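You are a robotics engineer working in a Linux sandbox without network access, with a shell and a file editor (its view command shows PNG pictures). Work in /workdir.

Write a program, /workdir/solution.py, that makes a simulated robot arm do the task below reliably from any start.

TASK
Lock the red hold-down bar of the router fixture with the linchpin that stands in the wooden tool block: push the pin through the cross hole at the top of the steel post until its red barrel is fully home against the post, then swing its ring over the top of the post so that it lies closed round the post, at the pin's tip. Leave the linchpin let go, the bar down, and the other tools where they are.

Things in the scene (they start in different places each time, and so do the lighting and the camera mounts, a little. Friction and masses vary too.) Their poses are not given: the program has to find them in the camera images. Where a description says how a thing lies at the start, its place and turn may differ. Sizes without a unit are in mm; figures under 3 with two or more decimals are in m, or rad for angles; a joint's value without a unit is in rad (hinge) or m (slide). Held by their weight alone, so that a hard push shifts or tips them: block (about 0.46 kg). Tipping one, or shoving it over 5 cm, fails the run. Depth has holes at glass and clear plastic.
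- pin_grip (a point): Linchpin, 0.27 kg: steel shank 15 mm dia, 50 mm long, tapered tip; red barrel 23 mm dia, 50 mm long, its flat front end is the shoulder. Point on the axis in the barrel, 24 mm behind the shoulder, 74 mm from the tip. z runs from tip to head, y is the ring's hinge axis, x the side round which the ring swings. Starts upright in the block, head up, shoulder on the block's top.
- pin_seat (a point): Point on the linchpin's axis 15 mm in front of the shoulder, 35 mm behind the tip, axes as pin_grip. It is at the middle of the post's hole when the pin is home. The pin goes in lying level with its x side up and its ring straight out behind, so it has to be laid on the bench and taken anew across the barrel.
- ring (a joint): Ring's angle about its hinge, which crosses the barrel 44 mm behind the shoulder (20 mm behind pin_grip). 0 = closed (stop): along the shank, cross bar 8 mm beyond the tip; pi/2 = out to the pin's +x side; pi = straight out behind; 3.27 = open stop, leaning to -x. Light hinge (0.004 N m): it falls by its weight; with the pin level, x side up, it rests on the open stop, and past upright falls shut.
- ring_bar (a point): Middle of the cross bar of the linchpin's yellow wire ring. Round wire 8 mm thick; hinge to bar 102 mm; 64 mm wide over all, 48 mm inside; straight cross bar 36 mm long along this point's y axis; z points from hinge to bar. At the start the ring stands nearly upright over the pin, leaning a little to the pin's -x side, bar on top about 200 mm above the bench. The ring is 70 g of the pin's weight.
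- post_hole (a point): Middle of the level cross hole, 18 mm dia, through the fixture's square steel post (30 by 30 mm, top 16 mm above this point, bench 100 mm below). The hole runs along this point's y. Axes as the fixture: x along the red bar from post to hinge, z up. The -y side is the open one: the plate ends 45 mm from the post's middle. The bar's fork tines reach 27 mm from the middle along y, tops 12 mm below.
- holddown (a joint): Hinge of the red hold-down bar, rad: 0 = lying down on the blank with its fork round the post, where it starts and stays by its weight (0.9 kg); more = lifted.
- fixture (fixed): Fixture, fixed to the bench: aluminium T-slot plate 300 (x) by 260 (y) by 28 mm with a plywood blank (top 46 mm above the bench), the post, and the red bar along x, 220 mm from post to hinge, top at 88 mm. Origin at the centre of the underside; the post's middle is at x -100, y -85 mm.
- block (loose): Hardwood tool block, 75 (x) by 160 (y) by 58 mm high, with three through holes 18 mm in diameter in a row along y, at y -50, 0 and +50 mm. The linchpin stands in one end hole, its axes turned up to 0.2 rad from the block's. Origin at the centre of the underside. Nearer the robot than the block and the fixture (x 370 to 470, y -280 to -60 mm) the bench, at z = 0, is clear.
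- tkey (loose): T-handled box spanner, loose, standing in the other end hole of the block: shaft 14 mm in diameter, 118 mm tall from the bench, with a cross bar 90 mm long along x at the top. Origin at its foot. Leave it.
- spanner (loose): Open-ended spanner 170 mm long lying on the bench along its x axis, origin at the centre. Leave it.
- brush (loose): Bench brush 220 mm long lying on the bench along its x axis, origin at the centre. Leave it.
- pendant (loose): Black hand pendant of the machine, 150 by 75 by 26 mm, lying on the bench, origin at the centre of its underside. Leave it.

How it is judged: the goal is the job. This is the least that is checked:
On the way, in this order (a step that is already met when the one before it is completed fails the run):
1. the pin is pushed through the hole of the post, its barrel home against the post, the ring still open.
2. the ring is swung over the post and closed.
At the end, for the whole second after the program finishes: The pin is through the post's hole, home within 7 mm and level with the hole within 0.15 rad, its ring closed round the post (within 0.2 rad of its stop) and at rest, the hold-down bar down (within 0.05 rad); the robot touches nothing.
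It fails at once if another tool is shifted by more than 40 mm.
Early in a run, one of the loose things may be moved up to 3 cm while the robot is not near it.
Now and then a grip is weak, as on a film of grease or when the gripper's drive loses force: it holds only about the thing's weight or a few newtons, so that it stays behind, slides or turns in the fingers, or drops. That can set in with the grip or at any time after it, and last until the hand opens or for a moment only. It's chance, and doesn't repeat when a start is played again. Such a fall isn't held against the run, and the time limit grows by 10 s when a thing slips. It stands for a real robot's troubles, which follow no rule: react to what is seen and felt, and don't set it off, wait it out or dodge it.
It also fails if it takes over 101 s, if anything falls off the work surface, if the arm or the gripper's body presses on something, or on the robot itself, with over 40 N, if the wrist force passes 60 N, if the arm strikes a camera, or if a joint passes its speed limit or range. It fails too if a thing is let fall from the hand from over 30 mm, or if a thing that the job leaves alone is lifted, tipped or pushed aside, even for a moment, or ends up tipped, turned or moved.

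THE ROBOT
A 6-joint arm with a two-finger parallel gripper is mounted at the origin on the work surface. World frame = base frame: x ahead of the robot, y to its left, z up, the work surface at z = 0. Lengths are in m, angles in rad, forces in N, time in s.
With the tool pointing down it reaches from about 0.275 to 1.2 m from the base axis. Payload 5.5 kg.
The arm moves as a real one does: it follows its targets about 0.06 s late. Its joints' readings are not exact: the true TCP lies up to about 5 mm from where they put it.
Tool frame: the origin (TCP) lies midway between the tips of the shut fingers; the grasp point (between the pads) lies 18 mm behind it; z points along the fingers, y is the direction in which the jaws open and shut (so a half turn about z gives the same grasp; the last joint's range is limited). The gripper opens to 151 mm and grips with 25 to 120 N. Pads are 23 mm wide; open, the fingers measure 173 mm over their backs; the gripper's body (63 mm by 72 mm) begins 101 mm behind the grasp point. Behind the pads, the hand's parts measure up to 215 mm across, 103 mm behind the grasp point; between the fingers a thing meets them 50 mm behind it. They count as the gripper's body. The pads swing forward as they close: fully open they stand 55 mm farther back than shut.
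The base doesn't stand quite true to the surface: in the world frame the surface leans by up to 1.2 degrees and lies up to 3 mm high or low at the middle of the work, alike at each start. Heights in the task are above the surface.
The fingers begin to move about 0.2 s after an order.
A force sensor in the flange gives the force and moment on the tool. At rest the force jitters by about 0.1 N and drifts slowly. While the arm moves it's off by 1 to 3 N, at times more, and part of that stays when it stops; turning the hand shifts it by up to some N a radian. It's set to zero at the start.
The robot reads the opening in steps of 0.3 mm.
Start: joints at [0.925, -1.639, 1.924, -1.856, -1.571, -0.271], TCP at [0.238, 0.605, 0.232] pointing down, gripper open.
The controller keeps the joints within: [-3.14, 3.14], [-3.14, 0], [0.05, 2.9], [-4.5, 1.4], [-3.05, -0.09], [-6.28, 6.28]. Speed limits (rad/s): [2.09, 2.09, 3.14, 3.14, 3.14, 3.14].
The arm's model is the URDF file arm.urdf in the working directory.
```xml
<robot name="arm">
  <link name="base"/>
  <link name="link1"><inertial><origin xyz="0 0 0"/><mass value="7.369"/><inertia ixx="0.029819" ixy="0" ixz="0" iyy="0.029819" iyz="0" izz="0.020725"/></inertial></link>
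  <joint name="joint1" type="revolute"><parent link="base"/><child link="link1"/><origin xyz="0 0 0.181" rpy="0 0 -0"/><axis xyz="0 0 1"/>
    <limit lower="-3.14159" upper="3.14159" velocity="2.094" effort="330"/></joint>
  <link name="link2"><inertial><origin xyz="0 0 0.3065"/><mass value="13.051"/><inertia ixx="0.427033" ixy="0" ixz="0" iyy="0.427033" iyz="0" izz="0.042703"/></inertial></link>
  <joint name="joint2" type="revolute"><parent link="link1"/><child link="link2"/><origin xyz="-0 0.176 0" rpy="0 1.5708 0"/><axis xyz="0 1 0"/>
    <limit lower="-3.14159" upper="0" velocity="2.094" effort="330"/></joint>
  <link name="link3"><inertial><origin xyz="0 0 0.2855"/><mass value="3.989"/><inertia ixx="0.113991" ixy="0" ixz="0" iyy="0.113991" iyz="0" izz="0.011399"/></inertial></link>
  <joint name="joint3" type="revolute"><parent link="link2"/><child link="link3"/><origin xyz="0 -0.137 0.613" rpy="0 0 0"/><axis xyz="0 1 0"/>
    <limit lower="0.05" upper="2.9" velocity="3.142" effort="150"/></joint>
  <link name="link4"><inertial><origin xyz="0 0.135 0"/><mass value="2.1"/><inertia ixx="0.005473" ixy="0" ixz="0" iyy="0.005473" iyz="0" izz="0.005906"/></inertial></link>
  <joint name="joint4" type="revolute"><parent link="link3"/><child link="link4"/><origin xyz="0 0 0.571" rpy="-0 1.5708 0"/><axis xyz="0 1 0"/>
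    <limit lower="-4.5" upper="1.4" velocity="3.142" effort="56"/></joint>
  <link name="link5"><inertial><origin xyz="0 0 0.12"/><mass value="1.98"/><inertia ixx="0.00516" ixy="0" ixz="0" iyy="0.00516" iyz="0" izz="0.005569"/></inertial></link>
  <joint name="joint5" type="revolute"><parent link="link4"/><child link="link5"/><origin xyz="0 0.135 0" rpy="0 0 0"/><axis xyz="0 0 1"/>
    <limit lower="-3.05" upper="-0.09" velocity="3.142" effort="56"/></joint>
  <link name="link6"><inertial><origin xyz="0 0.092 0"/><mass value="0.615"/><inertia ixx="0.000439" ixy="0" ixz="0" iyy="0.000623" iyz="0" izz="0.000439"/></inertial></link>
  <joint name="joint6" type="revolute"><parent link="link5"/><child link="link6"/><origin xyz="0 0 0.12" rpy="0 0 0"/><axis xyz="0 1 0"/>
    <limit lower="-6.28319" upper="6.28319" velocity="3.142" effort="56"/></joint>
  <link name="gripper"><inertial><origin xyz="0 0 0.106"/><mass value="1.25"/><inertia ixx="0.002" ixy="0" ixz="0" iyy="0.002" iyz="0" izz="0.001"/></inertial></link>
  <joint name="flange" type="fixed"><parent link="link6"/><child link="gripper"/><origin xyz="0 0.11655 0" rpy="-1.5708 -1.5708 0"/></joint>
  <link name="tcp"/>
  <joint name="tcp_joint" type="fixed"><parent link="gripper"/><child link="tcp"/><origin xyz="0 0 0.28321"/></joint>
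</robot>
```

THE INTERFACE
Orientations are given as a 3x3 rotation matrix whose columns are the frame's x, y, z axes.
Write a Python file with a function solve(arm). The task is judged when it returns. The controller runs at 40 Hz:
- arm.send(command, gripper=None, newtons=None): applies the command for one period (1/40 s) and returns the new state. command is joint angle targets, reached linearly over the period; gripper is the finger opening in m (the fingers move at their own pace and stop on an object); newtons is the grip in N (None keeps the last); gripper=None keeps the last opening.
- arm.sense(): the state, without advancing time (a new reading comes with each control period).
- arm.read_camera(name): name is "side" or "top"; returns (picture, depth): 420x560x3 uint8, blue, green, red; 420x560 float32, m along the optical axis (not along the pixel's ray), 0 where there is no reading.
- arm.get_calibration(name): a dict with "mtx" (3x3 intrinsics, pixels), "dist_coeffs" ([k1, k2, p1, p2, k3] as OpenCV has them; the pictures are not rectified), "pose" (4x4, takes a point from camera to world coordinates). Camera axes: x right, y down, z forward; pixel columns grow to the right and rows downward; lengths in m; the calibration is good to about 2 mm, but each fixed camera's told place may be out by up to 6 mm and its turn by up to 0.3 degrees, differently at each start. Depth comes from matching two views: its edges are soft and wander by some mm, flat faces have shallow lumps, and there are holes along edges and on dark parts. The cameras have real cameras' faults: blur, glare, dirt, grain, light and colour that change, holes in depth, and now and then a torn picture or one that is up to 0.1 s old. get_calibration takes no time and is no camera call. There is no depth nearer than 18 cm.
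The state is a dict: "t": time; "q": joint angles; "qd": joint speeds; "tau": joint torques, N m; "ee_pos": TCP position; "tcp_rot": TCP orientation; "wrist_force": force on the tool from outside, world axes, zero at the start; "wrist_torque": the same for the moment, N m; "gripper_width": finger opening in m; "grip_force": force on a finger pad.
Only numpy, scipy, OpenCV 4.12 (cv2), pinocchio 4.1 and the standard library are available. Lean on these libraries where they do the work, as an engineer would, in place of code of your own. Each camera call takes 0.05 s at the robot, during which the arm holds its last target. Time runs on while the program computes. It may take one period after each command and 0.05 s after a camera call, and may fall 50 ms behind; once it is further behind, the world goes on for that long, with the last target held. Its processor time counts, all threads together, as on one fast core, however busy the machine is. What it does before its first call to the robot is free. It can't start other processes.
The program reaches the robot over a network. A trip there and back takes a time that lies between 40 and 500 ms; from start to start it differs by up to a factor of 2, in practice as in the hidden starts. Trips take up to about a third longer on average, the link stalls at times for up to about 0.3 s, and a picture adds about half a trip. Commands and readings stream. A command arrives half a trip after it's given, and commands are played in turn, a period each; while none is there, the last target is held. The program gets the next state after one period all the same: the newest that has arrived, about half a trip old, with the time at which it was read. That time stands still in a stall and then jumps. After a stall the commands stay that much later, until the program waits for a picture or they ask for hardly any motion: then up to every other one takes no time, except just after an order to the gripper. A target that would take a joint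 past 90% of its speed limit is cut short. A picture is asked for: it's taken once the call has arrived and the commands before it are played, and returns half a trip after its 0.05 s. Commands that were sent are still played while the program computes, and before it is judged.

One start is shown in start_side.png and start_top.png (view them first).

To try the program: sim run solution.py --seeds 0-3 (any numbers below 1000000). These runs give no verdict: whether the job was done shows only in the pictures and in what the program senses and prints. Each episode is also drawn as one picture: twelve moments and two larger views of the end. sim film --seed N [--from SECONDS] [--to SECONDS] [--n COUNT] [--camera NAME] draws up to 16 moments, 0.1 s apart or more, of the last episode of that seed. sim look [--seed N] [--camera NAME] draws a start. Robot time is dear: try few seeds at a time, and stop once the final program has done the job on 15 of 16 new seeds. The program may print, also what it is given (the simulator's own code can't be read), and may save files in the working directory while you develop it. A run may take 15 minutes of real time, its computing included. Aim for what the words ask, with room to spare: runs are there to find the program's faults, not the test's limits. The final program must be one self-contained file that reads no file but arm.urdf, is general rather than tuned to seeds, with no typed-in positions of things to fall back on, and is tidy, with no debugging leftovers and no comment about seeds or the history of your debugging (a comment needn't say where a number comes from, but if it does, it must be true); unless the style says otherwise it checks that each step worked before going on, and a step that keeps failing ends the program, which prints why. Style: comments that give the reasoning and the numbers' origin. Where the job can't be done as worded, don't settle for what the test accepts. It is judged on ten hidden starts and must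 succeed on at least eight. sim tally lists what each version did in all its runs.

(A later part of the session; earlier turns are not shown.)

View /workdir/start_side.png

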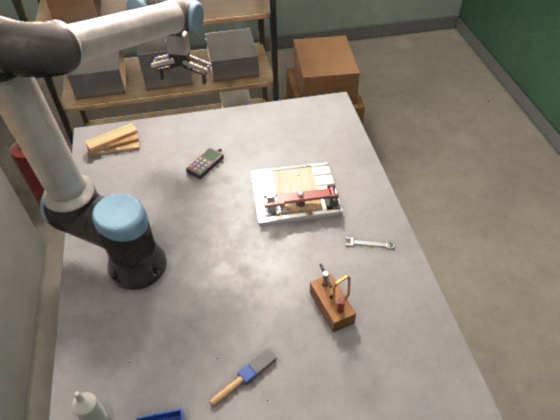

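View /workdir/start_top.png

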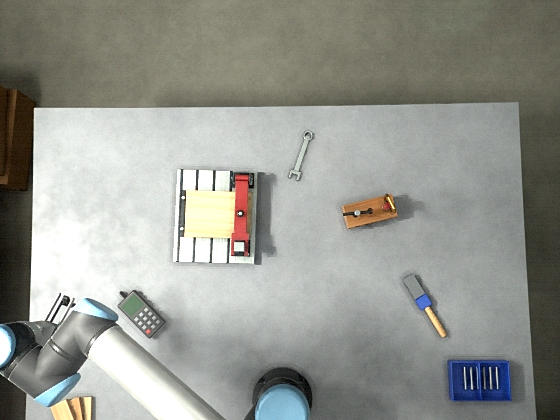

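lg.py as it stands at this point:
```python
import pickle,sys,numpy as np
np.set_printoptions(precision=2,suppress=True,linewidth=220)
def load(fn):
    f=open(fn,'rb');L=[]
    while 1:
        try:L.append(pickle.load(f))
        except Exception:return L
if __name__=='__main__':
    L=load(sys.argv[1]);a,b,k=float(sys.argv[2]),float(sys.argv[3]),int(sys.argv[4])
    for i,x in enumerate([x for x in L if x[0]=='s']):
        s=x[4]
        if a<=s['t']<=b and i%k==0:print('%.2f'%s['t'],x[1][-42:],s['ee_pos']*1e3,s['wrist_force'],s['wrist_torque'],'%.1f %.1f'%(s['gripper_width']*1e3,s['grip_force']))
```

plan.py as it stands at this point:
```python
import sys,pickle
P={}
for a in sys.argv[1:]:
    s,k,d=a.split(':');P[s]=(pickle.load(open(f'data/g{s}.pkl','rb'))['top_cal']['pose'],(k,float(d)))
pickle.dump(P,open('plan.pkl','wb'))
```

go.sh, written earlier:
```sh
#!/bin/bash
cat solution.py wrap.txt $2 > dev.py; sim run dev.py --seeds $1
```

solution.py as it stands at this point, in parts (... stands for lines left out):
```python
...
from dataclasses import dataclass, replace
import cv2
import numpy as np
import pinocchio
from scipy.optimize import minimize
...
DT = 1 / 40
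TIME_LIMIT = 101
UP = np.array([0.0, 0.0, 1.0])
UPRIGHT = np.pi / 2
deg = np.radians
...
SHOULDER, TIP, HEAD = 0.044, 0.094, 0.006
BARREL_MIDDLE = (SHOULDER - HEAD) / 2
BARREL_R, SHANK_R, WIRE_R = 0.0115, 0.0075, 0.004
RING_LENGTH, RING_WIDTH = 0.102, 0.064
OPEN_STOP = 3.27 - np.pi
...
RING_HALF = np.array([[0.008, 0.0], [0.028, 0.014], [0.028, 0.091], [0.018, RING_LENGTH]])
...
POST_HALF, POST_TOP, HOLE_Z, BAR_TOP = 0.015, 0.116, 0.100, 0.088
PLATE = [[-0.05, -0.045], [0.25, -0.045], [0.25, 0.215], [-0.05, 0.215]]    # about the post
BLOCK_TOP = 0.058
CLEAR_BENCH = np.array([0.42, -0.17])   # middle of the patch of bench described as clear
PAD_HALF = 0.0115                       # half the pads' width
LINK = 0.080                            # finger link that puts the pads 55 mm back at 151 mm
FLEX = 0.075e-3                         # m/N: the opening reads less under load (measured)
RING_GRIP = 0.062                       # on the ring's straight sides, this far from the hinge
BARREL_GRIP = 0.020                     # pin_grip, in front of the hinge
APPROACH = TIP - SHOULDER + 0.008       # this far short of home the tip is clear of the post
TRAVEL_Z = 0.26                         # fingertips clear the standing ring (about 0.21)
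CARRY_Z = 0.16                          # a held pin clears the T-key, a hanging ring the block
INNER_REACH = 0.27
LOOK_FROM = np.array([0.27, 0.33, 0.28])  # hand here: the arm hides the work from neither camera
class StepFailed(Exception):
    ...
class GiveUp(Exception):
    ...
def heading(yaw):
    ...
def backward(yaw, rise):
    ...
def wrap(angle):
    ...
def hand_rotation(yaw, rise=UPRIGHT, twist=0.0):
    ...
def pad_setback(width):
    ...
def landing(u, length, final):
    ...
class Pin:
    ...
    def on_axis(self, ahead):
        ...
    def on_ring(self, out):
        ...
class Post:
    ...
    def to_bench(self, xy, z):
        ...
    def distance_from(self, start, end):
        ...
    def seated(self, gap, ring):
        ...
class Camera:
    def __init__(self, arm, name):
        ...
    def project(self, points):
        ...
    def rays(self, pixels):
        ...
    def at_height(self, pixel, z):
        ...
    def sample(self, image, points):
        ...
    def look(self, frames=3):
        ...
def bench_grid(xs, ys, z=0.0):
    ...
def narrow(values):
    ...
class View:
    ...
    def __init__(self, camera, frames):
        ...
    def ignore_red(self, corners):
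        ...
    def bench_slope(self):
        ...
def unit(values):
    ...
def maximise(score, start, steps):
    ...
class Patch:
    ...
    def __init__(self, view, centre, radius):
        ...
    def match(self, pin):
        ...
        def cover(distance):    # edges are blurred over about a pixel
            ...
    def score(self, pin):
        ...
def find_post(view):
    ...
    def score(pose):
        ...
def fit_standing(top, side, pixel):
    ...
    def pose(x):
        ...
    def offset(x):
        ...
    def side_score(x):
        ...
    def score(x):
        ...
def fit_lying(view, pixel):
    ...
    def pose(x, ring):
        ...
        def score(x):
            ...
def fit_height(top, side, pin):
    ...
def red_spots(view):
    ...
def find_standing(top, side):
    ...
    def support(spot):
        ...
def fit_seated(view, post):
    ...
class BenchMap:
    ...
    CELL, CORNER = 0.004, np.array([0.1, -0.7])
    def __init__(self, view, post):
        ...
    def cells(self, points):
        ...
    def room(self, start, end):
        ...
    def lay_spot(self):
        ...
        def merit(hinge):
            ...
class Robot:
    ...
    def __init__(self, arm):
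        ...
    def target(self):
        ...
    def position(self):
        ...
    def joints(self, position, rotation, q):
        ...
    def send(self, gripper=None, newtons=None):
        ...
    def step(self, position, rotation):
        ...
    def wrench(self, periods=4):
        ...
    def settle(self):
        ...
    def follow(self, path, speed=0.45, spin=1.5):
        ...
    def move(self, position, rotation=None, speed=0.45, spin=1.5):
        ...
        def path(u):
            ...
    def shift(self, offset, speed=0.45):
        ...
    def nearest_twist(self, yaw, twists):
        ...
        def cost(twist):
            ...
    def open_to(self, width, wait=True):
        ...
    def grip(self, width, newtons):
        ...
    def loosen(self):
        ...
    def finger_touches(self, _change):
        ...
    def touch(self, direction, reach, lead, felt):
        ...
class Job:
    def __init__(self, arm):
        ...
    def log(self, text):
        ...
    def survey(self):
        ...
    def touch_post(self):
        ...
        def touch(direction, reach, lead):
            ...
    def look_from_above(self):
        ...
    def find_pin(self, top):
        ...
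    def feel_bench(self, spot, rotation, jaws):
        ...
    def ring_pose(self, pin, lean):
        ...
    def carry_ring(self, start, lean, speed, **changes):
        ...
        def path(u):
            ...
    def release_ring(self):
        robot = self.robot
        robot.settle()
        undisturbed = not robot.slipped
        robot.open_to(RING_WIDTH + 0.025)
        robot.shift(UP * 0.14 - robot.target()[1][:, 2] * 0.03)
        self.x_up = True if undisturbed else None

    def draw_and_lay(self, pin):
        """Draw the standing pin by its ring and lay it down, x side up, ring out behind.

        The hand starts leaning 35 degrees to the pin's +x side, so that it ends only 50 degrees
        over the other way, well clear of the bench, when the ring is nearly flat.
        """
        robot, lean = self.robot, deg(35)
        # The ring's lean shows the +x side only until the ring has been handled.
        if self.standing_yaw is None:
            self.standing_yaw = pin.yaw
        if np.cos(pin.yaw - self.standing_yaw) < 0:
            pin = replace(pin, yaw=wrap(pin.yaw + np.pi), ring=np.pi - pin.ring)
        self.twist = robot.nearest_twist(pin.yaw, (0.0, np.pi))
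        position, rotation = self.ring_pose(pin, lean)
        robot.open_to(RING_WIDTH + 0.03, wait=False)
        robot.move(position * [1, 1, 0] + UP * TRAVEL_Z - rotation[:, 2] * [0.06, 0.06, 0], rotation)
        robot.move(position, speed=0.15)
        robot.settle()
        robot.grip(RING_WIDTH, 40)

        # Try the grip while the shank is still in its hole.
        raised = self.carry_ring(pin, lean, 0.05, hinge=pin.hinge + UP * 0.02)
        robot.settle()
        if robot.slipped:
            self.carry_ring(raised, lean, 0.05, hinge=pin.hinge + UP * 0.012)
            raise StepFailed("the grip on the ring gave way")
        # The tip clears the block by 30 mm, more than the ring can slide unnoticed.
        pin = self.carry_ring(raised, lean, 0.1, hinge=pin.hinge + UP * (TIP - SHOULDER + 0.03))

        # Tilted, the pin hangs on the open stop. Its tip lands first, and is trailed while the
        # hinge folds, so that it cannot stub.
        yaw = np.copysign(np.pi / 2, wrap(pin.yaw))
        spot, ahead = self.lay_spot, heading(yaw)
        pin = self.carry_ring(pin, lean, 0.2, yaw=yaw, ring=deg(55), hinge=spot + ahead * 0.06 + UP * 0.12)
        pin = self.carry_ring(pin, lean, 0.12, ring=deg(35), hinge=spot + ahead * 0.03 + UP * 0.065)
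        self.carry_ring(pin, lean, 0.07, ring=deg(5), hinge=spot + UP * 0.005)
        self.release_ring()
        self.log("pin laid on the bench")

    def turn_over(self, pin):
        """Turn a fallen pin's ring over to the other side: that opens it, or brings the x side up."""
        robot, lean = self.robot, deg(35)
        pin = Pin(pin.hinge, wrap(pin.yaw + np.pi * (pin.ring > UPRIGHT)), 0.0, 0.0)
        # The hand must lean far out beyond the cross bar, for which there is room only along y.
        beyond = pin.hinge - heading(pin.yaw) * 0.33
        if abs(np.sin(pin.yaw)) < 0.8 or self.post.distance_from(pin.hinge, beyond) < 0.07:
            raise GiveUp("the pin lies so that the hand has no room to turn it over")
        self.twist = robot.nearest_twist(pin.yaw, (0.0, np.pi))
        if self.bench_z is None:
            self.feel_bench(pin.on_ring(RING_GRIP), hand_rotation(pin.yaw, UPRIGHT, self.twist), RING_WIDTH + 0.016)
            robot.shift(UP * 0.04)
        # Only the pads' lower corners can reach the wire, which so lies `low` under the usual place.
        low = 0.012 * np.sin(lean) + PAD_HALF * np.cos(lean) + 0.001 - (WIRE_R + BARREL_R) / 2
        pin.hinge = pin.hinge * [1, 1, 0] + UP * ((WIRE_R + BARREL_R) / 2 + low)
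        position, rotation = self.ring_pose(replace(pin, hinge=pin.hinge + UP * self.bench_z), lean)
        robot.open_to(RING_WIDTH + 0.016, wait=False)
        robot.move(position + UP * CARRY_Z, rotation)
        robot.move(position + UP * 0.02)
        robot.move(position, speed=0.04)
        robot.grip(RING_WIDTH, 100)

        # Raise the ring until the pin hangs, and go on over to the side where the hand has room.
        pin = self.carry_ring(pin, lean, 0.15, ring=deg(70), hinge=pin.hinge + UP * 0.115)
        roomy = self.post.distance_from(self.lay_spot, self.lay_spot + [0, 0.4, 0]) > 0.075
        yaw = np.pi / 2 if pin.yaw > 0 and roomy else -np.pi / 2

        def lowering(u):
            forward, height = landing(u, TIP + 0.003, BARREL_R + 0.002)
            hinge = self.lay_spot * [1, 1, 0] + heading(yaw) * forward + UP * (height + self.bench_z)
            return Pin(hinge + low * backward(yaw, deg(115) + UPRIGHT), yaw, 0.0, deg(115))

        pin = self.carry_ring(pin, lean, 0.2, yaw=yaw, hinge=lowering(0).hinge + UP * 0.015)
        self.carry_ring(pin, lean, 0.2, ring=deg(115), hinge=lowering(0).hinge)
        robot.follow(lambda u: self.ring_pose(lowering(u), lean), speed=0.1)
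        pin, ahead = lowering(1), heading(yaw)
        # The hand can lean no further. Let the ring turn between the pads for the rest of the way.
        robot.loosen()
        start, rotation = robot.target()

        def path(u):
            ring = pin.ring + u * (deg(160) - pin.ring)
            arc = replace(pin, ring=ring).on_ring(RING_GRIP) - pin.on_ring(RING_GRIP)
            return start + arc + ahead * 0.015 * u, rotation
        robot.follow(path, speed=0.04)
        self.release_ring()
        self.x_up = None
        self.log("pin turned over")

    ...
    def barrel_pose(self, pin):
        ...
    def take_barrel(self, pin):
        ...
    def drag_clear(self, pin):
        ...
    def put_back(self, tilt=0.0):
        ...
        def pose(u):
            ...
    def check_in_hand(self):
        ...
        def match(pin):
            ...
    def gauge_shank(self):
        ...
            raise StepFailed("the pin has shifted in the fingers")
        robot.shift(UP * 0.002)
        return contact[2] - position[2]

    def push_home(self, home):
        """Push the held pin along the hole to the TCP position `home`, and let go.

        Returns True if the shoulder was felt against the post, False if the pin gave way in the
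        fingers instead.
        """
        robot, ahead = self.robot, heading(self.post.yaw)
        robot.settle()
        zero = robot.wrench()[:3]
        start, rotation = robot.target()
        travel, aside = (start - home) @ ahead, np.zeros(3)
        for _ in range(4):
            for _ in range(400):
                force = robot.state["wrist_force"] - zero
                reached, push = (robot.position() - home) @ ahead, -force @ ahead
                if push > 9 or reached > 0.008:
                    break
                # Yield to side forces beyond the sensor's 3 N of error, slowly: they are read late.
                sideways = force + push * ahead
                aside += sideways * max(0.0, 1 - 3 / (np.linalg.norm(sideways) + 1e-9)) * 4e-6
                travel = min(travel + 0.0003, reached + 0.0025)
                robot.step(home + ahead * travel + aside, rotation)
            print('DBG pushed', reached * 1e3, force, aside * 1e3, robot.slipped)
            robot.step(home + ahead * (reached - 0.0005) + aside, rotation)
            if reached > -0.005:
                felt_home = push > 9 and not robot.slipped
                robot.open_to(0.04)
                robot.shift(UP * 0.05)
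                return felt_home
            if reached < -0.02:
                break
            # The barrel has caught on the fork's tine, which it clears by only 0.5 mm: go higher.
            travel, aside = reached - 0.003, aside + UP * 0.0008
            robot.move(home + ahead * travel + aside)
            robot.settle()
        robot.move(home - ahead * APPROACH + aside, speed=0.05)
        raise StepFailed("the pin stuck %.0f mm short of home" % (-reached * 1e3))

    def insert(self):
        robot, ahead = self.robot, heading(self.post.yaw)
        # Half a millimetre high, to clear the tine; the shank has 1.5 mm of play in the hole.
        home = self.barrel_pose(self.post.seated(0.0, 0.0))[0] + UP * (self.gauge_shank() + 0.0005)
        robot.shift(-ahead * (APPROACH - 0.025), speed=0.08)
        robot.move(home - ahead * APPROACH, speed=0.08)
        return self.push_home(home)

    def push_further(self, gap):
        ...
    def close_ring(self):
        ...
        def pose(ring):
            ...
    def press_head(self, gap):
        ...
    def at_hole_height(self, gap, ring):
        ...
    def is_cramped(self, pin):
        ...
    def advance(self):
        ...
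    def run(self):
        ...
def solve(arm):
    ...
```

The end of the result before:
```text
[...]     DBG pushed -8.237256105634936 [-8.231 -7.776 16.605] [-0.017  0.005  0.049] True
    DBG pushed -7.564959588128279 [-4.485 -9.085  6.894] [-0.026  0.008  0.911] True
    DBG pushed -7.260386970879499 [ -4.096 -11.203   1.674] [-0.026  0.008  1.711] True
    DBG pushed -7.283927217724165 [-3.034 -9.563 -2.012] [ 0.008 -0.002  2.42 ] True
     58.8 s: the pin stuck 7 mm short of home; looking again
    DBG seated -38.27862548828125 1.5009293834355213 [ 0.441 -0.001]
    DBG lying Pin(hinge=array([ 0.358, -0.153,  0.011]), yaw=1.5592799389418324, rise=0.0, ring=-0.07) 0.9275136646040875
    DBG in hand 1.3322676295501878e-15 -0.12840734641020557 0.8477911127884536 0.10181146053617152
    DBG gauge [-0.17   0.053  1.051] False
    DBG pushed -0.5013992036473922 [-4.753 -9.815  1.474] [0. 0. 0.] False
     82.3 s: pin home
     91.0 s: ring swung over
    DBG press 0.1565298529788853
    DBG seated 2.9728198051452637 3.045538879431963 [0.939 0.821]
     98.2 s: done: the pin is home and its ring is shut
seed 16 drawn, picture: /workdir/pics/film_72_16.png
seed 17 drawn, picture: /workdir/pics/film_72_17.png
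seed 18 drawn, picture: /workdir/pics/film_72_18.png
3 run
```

```bash
cd /workdir; python3 lg.py data/r_3528636402.pkl 56.5 62.5 4|cut -c1-150; python3 lg.py data/r_3528636402.pkl 68.5 73.6 8; sim film --seed 16 --from 54 --to 63 --n 16
```

View /workdir/pics/part_3_16.png

```text
56.57 advance/turn_over/carry_ring/follow/step [ 297.61 -161.07   66.08] [ 2.17  0.47 -4.58] [-2.24 -0.04  0.02] 58.3 107.3
56.67 advance/turn_over/carry_ring/follow/step [ 297.7  -159.67   83.75] [ 0.88  0.39 -3.27] [-1.77 -0.    0.02] 58.3 107.3
56.77 advance/turn_over/carry_ring/follow/step [ 297.76 -157.57  100.66] [ 2.14  0.39 -3.73] [-1.29 -0.05  0.03] 58.3 107.3
56.88 advance/turn_over/carry_ring/follow/step [ 297.81 -154.82  117.28] [ 2.21  0.97 -4.57] [-0.82 -0.06  0.02] 58.3 107.4
56.97 advance/turn_over/carry_ring/follow/step [ 297.83 -151.84  131.52] [ 2.83  1.67 -2.38] [-0.37 -0.07  0.03] 58.3 107.4
57.07 advance/turn_over/carry_ring/follow/step [ 297.85 -148.47  145.45] [ 0.7   1.01 -0.86] [-0.07 -0.03  0.01] 58.3 107.5
57.17 advance/turn_over/carry_ring/follow/step [ 297.86 -145.17  157.11] [ 0.6   0.69 -2.01] [ 0.4  -0.05  0.01] 58.3 107.5
57.27 advance/turn_over/carry_ring/follow/step [ 297.9  -142.06  166.9 ] [ 1.   -0.1  -0.78] [ 0.69 -0.06  0.02] 58.3 107.4
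57.38 advance/turn_over/carry_ring/follow/step [ 297.93 -139.9   173.25] [ 1.59  0.06 -1.17] [ 0.92 -0.1   0.03] 58.3 107.4
57.47 advance/turn_over/carry_ring/follow/step [ 297.97 -138.58  176.9 ] [ 0.57  0.94 -1.16] [ 1.08 -0.05  0.02] 58.3 107.5
57.57 advance/turn_over/carry_ring/follow/step [ 297.98 -137.87  178.95] [ 1.32  0.03 -1.18] [ 1.05 -0.09  0.01] 58.3 107.5
57.67 advance/turn_over/carry_ring/follow/step [ 297.97 -137.71  179.57] [ 1.17 -0.55 -1.85] [ 1.05 -0.07  0.02] 58.3 107.5
57.77 advance/turn_over/carry_ring/follow/step [ 297.99 -138.63  179.48] [ 1.38  1.17 -1.41] [ 1.32 -0.06  0.02] 58.3 107.5
57.88 advance/turn_over/carry_ring/follow/step [ 298.31 -149.06  178.19] [ 0.4   3.71 -1.4 ] [ 1.59 -0.05  0.02] 58.3 107.4
57.98 advance/turn_over/carry_ring/follow/step [ 298.89 -173.05  175.02] [ 1.7   2.57 -1.25] [ 1.54 -0.07  0.05] 58.3 107.5
58.08 advance/turn_over/carry_ring/follow/step [ 299.46 -207.21  170.49] [ 0.96 -0.21 -0.74] [ 1.1  -0.09  0.03] 58.3 107.6
58.17 advance/turn_over/carry_ring/follow/step [ 299.87 -242.64  165.79] [ 1.67 -1.56  0.2 ] [ 0.7  -0.11  0.04] 58.3 107.6
58.27 advance/turn_over/carry_ring/follow/step [ 300.1  -269.73  162.07] [ 0.85 -2.42 -1.32] [ 0.48 -0.1   0.07] 58.3 107.6
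58.38 advance/turn_over/carry_ring/follow/step [ 300.22 -283.02  160.19] [ 2.23 -2.46 -1.19] [ 0.48 -0.11  0.05] 58.3 107.6
58.47 advance/turn_over/carry_ring/follow/step [ 300.32 -285.31  159.87] [ 1.37 -0.67 -1.28] [ 0.91 -0.1   0.04] 58.3 107.6
58.57 advance/turn_over/carry_ring/follow/step [ 300.44 -285.17  160.  ] [ 1.19 -0.79 -0.88] [ 0.94 -0.07  0.04] 58.3 107.6
58.67 advance/turn_over/carry_ring/follow/step [ 300.49 -284.65  160.26] [ 1.63 -1.25 -0.77] [ 0.97 -0.11  0.05] 58.3 107.5
58.77 advance/turn_over/carry_ring/follow/step [ 300.46 -283.39  160.41] [ 1.04 -1.81 -1.18] [ 1.06 -0.09  0.02] 58.3 107.5
58.87 advance/turn_over/carry_ring/follow/step [ 300.48 -281.55  160.67] [-0.15 -1.78  0.35] [ 1.2  -0.09  0.01] 58.3 107.5
58.98 advance/turn_over/carry_ring/follow/step [ 300.47 -278.37  160.71] [ 0.69 -0.97 -0.86] [ 1.56 -0.1   0.02] 58.3 107.5
59.08 advance/turn_over/carry_ring/follow/step [ 300.47 -274.62  160.44] [ 0.23 -0.4   0.75] [ 1.86 -0.1   0.02] 58.3 107.4
59.17 advance/turn_over/carry_ring/follow/step [ 300.47 -270.67  159.85] [ 1.72 -0.41  0.92] [ 2.18 -0.12  0.05] 58.3 107.4
59.27 advance/turn_over/carry_ring/follow/step [ 300.5  -265.69  158.63] [1.03 0.15 1.03] [ 2.59 -0.1   0.03] 58.3 107.4
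59.38 advance/turn_over/carry_ring/follow/step [ 300.51 -261.18  157.09] [0.76 0.3  1.55] [ 2.91 -0.1   0.04] 58.3 107.4
59.48 advance/turn_over/carry_ring/follow/step [ 300.49 -257.11  155.33] [ 0.67 -0.11  1.5 ] [ 3.15 -0.1   0.01] 58.3 107.3
59.57 advance/turn_over/carry_ring/follow/step [ 300.45 -254.02  153.75] [0.38 1.32 1.54] [ 3.38 -0.09  0.  ] 58.3 107.3
59.67 advance/turn_over/carry_ring/follow/step [ 300.37 -251.39  152.2 ] [2.38 0.11 0.96] [ 3.44 -0.12  0.07] 58.3 107.3
59.77 advance/turn_over/carry_ring/follow/step [ 300.39 -249.96  151.31] [0.83 0.59 0.86] [ 3.53 -0.1   0.02] 58.3 107.3
59.88 run/advance/turn_over/follow/step [ 300.36 -249.31  150.89] [1.69 0.29 1.87] [ 3.51 -0.12  0.05] 58.3 107.3
59.98 run/advance/turn_over/follow/step [ 300.41 -249.22  150.95] [1.5  0.26 2.11] [ 3.45 -0.11  0.07] 58.3 107.3
60.08 run/advance/turn_over/follow/step [ 300.45 -249.1   151.1 ] [ 1.11 -0.2   2.14] [ 3.4  -0.11  0.05] 58.3 107.4
60.17 run/advance/turn_over/follow/step [ 300.45 -248.1   151.03] [ 1.2  -0.23  1.8 ] [ 3.39 -0.11  0.07] 58.3 107.4
60.27 run/advance/turn_over/follow/step [ 300.43 -245.48  150.7 ] [ 1.47 -0.36  2.51] [ 3.34 -0.13  0.06] 58.3 107.4
60.38 run/advance/turn_over/follow/step [ 300.43 -240.76  150.09] [1.57 0.14 1.8 ] [ 3.33 -0.12  0.06] 58.3 107.4
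60.47 run/advance/turn_over/follow/step [ 300.42 -234.44  149.3 ] [ 1.54 -0.2   2.81] [ 3.14 -0.12  0.07] 58.3 107.5
60.57 run/advance/turn_over/follow/step [ 300.43 -225.3   148.13] [ 1.37 -0.6   2.49] [ 3.15 -0.12  0.06] 58.3 107.5
60.67 run/advance/turn_over/follow/step [ 300.44 -212.95  146.54] [ 1.43 -1.2   2.27] [ 3.13 -0.13  0.05] 58.3 107.5
60.77 run/advance/turn_over/follow/step [ 300.44 -199.63  144.83] [ 1.58 -0.69  2.99] [ 3.14 -0.13  0.07] 58.3 107.5
60.88 run/advance/turn_over/follow/step [ 300.44 -184.88  142.95] [ 1.25 -1.41  2.25] [ 3.15 -0.06 -0.02] 58.3 107.5
60.97 run/advance/turn_over/follow/step [ 300.57 -170.57  138.96] [1.95 0.31 2.49] [ 3.11 -0.13  0.03] 58.3 107.5
61.08 run/advance/turn_over/follow/step [ 300.48 -153.32  132.24] [ 1.04 -0.98  3.06] [ 3.15 -0.12  0.05] 58.3 107.5
61.17 run/advance/turn_over/follow/step [ 300.69 -137.6   124.61] [ 0.9  -0.43  5.54] [ 2.84 -0.14  0.08] 58.3 107.5
61.27 run/advance/turn_over/follow/step [ 300.53 -122.76  110.94] [1.8  0.95 2.5 ] [ 3.18 -0.13  0.07] 58.3 107.5
61.38 run/advance/turn_over/follow/step [ 300.32 -109.28   97.8 ] [1.1  0.01 2.4 ] [ 3.23 -0.11  0.06] 58.3 107.5
61.48 run/advance/turn_over/follow/step [300.22 -97.51  86.44] [0.58 0.8  2.04] [ 3.22 -0.13  0.03] 58.3 107.5
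61.57 run/advance/turn_over/follow/step [300.2  -88.52  77.82] [ 0.89 -0.2   2.92] [ 3.22 -0.11  0.06] 58.3 107.5
61.67 run/advance/turn_over/follow/step [300.15 -80.34  69.96] [ 1.3  -0.79  3.16] [ 2.97 -0.11  0.01] 58.3 107.6
61.77 run/advance/turn_over/follow/step [300.47 -75.61  65.68] [ 0.1   2.59 19.01] [-2.15  0.26 -0.52] 58.3 108.8
61.87 solve/run/advance/turn_over/follow [301.43 -72.55  63.49] [-1.49  4.   32.4 ] [-6.77  0.6  -0.99] 58.3 111.1
61.98 solve/run/advance/turn_over/follow [301.9  -71.14  62.54] [-1.71  4.69 35.48] [-8.15  0.7  -1.15] 58.3 111.9
62.07 solve/run/advance/turn_over/follow [301.65 -73.15  64.2 ] [ 2.74 -0.93 14.17] [-1.59 -0.48  0.63] 58.3 110.2
62.17 solve/solve/solve/run/open_to [300.29 -83.43  72.93] [ 1.75  3.73 -0.52] [ 3.8  -0.1   0.06] 58.3 108.4
62.23 solve/solve/solve/run/open_to [300.26 -91.81  80.87] [1.47 3.07 0.5 ] [ 3.75 -0.11  0.08] 58.3 108.5
62.38 solve/solve/solve/run/open_to [ 300.3  -104.82   93.66] [1.56 0.61 3.07] [ 3.1  -0.15  0.11] 58.3 108.4
62.48 solve/solve/solve/run/open_to [ 300.2  -104.85   93.52] [1.39 0.85 3.03] [ 3.05 -0.1   0.05] 63.2 6.8
68.56 advance/turn_over/carry_ring/follow/step [295.64 -65.67  13.3 ] [1.84 0.1  2.18] [ 2.9  -0.11  0.16] 58.3 106.9
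68.76 advance/turn_over/carry_ring/follow/step [295.46 -65.38  17.08] [1.36 0.55 1.98] [ 2.89 -0.07  0.08] 58.3 106.9
68.96 advance/turn_over/carry_ring/follow/step [295.39 -64.66  27.43] [ 3.   -0.48  1.04] [ 2.97 -0.07  0.06] 58.3 107.1
69.15 advance/turn_over/carry_ring/follow/step [295.39 -64.04  44.17] [ 1.42 -0.59 -0.14] [ 2.68 -0.06  0.06] 58.3 107.1
69.35 advance/turn_over/carry_ring/follow/step [295.52 -64.24  67.56] [ 1.19 -0.15 -0.72] [ 2.33 -0.06  0.04] 58.3 107.2
69.56 advance/turn_over/carry_ring/follow/step [295.76 -66.33  95.66] [ 3.05 -0.58 -2.14] [ 1.61 -0.06  0.04] 58.3 107.2
69.76 advance/turn_over/carry_ring/follow/step [295.97 -70.28 122.52] [ 0.97  0.1  -1.01] [ 0.83 -0.05  0.03] 58.3 107.3
69.95 advance/turn_over/carry_ring/follow/step [296.19 -74.97 144.91] [ 1.58 -0.06 -2.27] [ 0.11 -0.05  0.03] 58.3 107.3
70.16 advance/turn_over/carry_ring/follow/step [296.4  -79.67 163.15] [ 1.74 -0.41 -2.56] [-0.51 -0.09  0.03] 58.3 107.3
70.36 advance/turn_over/carry_ring/follow/step [296.52 -82.74 173.79] [ 1.15 -0.34 -3.15] [-0.85 -0.05  0.02] 58.3 107.3
70.56 advance/turn_over/carry_ring/follow/step [296.56 -84.1  178.32] [ 0.96  0.14 -3.28] [-0.96 -0.05  0.03] 58.3 107.3
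70.76 advance/turn_over/carry_ring/follow/step [296.59 -84.01 178.94] [ 0.8  -0.29 -3.74] [-1.1   0.    0.02] 58.3 107.3
70.96 advance/turn_over/carry_ring/follow/step [298.74 -57.41 168.02] [-0.21 -0.3  -3.35] [-1.01 -0.05  0.  ] 58.3 107.3
71.15 advance/turn_over/carry_ring/follow/step [300.24 -30.4  156.71] [ 1.08  2.09 -3.7 ] [-0.68 -0.03  0.01] 58.3 107.3
71.35 advance/turn_over/carry_ring/follow/step [300.47 -32.07 157.25] [ 1.42  3.55 -3.23] [-0.68 -0.05  0.04] 58.3 107.3
71.55 advance/turn_over/carry_ring/follow/step [300.6  -42.72 157.59] [ 2.14  3.06 -2.75] [-1.76 -0.02  0.06] 58.3 107.2
71.76 advance/turn_over/carry_ring/follow/step [300.62 -58.64 153.48] [ 1.6   2.2  -5.16] [-3.24  0.01  0.07] 58.3 107.2
71.96 run/advance/turn_over/follow/step [300.49 -66.38 149.12] [ 1.14  2.67 -6.32] [-3.82  0.04  0.09] 58.3 107.1
72.16 run/advance/turn_over/follow/step [300.52 -67.01 148.93] [ 1.03  4.28 -4.81] [-3.45  0.03  0.06] 58.3 107.3
72.36 run/advance/turn_over/follow/step [300.52 -70.61 148.65] [ 1.08  4.96 -5.24] [-3.41  0.03  0.06] 58.3 107.3
72.56 run/advance/turn_over/follow/step [300.51 -82.35 147.46] [ 1.74  4.95 -5.02] [-3.43  0.02  0.06] 58.3 107.3
72.76 run/advance/turn_over/follow/step [ 300.52 -103.23  145.36] [ 0.71  4.5  -2.47] [-2.78  0.03  0.09] 58.3 107.4
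72.96 run/advance/turn_over/follow/step [ 300.52 -131.38  142.53] [ 1.3   5.01 -2.74] [-3.13  0.01  0.08] 58.3 107.3
73.16 run/advance/turn_over/follow/step [ 300.48 -163.13  132.62] [1.19 5.53 0.46] [-1.27  0.01  0.09] 58.3 108.7
73.36 run/advance/turn_over/follow/step [ 300.53 -194.35  112.43] [ 0.99  1.84 10.58] [2.19 0.13 0.34] 58.3 105.5
73.56 run/advance/turn_over/follow/step [ 300.42 -220.19   88.25] [ 3.17  1.49 -3.08] [-3.03 -0.26 -0.41] 46.4 0.0
picture: /workdir/pics/part_3_16.png
```

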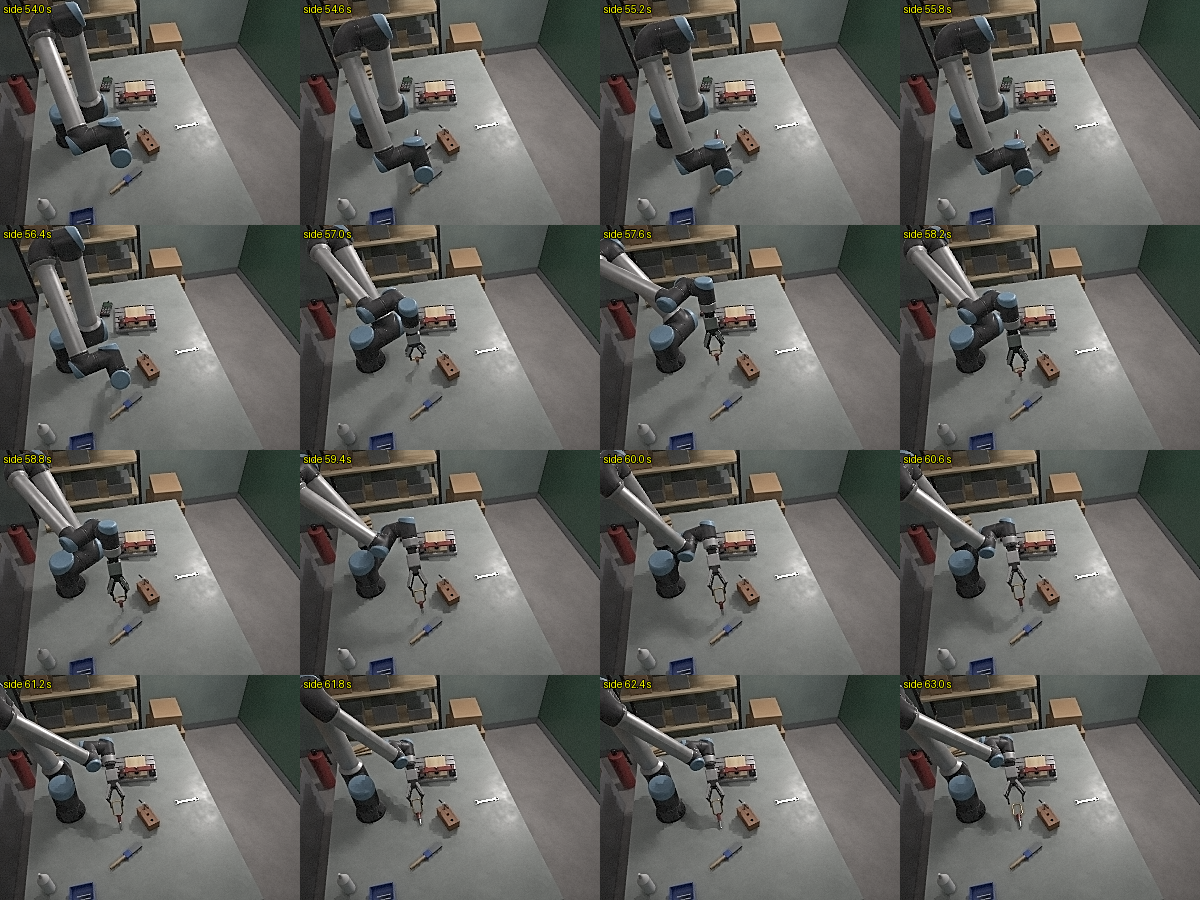

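```bash
cd /workdir; python3 - <<'E'
s=open('solution.py').read()
def rep(a,b):
    global s
    assert a in s,a
    s=s.replace(a,b)
def between(a,b,new):
    global s
    i=s.index(a);j=s.index(b,i);s=s[:i]+new+s[j:]
rep("            forward, height = landing(u, TIP + 0.003, BARREL_R + 0.002)","            # The barrel was measured to land about 7 mm early in this grip: stop above that.\n            forward, height = landing(u, TIP + 0.007, BARREL_R + 0.011)")
rep("        robot.grip(RING_WIDTH, 100)\n","        robot.grip(RING_WIDTH, 100)\n        self.x_up = None\n")
rep("return start + arc + ahead * 0.015 * u, rotation","return start + arc + (ahead * 0.015 - UP * 0.004) * u, rotation")
rep("        self.release_ring()\n        self.x_up = None\n","        self.release_ring()\n")
rep('''        undisturbed = not robot.slipped\n''','')
rep('''        self.x_up = True if undisturbed else None\n''','')
rep('''        self.release_ring()
        self.log("pin laid''','''        self.x_up = None if robot.slipped else True
        self.release_ring()
        self.log("pin laid''')
between("        for _ in range(4):\n            for _ in range(400)","    def insert",'''        for retries in (2, 1, 0):
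            for _ in range(400):
                force = robot.state["wrist_force"] - zero
                reached, push = (robot.position() - home) @ ahead, -force @ ahead
                if push > 9 or reached > 0.008:
                    break
                # Yield to side forces beyond the sensor's 3 N of error, slowly: they are read late.
                sideways = force + push * ahead
                aside += sideways * max(0.0, 1 - 3 / (np.linalg.norm(sideways) + 1e-9)) * 4e-6
                travel = min(travel + 0.0003, reached + 0.0025)
                robot.step(home + ahead * travel + aside, rotation)
            print('DBG pushed', reached * 1e3, force, aside * 1e3, robot.slipped)
            robot.step(home + ahead * (reached - 0.0005) + aside, rotation)
            if reached < -0.02:     # too little of the shank is in to let go
                robot.move(home - ahead * APPROACH + aside, speed=0.05)
                raise StepFailed("the pin stuck %.0f mm short of home" % (-reached * 1e3))
            if reached > -0.005 or robot.slipped or not retries:
                break
            # The barrel has caught on the fork's tine, which it clears by only 0.5 mm: go higher.
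            travel, aside = reached - 0.003, aside + UP * 0.001
            robot.move(home + ahead * travel + aside)
            robot.settle()
        felt_home = reached > -0.005 and push > 9 and not robot.slipped
        robot.open_to(0.04)
        robot.shift(UP * 0.05)
        return felt_home

''')
rep('''        Returns True if the shoulder was felt against the post, False if the pin gave way in the
        fingers instead.''','''        Returns whether the shoulder was felt against the post, with the grip sound throughout.''')
open('solution.py','w').write(s)
E
python3 plan.py 12:ring:2.1 16:flip:0 19:ring:0.9 18:barrel:13.2 17:ring:3.4; ./go.sh 16-19 inj.txt | grep -v 'DBG s'
```

```text
seed 16: ran (101.57 s, 1.51 s of it while the program computed)
  peaks (forces smoothed over 0.04 s; joint_speed as a share of its limit): {'wrist_N': 28.93, 'joint_speed': 0.74}
  printed:
    PLAN ('flip', 0.0)
    LOG data/r_3701342026.pkl
     14.2 s: post felt, 6 mm from where it was seen
     26.1 s: pin laid on the bench
    DBG lying Pin(hinge=array([ 0.286, -0.183,  0.011]), yaw=1.56329701512524, rise=0.0, ring=-0.07) 0.8919629063855026
    DBG in hand 0.0 -1.4707963267948965 0.3775261482292878 0.3775261482292878
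     46.7 s: the pin lay x side down; looking again
    DBG lying Pin(hinge=array([ 0.287, -0.124,  0.011]), yaw=1.5684318706829548, rise=0.0, ring=-0.07) 0.8720007191910211
     63.3 s: the hand ran into something; looking again
    DBG lying Pin(hinge=array([ 0.288, -0.103,  0.011]), yaw=-1.5168861650062486, rise=0.0, ring=-0.07) 0.8653737208648741
    DBG in hand 1.3322676295501878e-15 -0.12840734641020557 0.7551627205851297 0.10741709788775389
    DBG gauge [-0.177  0.011  0.31 ] False
    DBG pushed 3.228738577460134 [ -1.556 -11.1     1.711] [0. 0. 0.] False
     89.7 s: pin home
     98.3 s: ring swung over
    100.2 s: done: the pin is home and its ring is shut
seed 17: ran (67.28 s, 0.88 s of it while the program computed)
  peaks (forces smoothed over 0.04 s; joint_speed as a share of its limit): {'wrist_N': 26.15, 'joint_speed': 0.74}
  printed:
    PLAN ('ring', 3.4)
    LOG data/r_3701427441.pkl
     13.3 s: post felt, 9 mm from where it was seen
    INJECT 23.2583 [ 0.35  -0.173  0.137]
     24.1 s: the pin slid out of the fingers; looking again
    DBG lying Pin(hinge=array([ 0.35 , -0.165,  0.011]), yaw=-1.5754803650282168, rise=0.0, ring=-0.07) 0.933346468422028
    DBG in hand 1.3322676295501878e-15 -0.12840734641020557 0.6354592714708878 0.06105849355095527
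    DBG gauge [-0.174  0.042  0.17 ] False
    DBG pushed 1.1905407691791277 [ -1.793 -11.158   0.946] [0. 0. 0.] False
     50.7 s: pin home
     58.9 s: ring swung over
    DBG press 0.13443085285921083
     65.9 s: done: the pin is home and its ring is shut
seed 18: ran (98.13 s, 2.43 s of it while the program computed)
  peaks (forces smoothed over 0.04 s; joint_speed as a share of its limit): {'wrist_N': 27.34, 'joint_speed': 0.75}
  printed:
    PLAN ('barrel', 13.2)
    LOG data/r_3701344891.pkl
     13.2 s: post felt, 5 mm from where it was seen
     26.5 s: pin laid on the bench
    DBG lying Pin(hinge=array([ 0.359, -0.194,  0.011]), yaw=-1.5493670467282927, rise=0.0, ring=-0.07) 0.9020523439798371
     34.9 s: the grip on the barrel gave way; looking again
    DBG lying Pin(hinge=array([ 0.356, -0.194,  0.011]), yaw=-1.5460208939397284, rise=0.0, ring=-0.07) 0.8904376950273454
    DBG in hand 1.3322676295501878e-15 -0.12840734641020557 0.8530099038979122 0.11410654553066435
    INJECT 49.2167 [0.38  0.073 0.163]
     50.0 s: the pin slid out of the fingers; looking again
    DBG lying Pin(hinge=array([0.387, 0.058, 0.011]), yaw=1.1898199159068346, rise=0.0, ring=-0.07) 0.7745513478961842
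    DBG raised Pin(hinge=array([0.387, 0.058, 0.011]), yaw=1.1898199159068346, rise=0.0, ring=-0.07000000000000023)
     57.7 s: pin dragged clear
    DBG lying Pin(hinge=array([ 0.359, -0.015,  0.011]), yaw=1.1725777032230367, rise=0.0, ring=-0.07) 0.8889144870068032
    DBG in hand 1.3322676295501878e-15 -0.12840734641020557 0.8568079391303429 0.13959081114333485
    DBG gauge [-0.156  0.043  1.389] False
    DBG pushed -0.7164630526350868 [-3.652 -9.824  1.961] [0. 0. 0.] False
     81.0 s: pin home
     89.6 s: ring swung over
    DBG press 0.12650896918146426
     96.8 s: done: the pin is home and its ring is shut
seed 19: stopped at 20.65 s: the force at the wrist passed 60 N (20.65 s, 0.53 s of it while the program computed)
  peaks (forces smoothed over 0.04 s; joint_speed as a share of its limit): {'wrist_N': 60.87, 'joint_speed': 0.67}
  printed:
    PLAN ('ring', 0.9)
    LOG data/r_3702129172.pkl
     12.4 s: post felt, 9 mm from where it was seen
    INJECT 19.8 [ 0.57  -0.197  0.154]
     20.5 s: the grip on the ring gave way; looking again
seed 16 drawn, picture: /workdir/pics/film_76_16.png
seed 17 drawn, picture: /workdir/pics/film_76_17.png
seed 18 drawn, picture: /workdir/pics/film_76_18.png
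seed 19 drawn, picture: /workdir/pics/film_76_19.png
4 run
```

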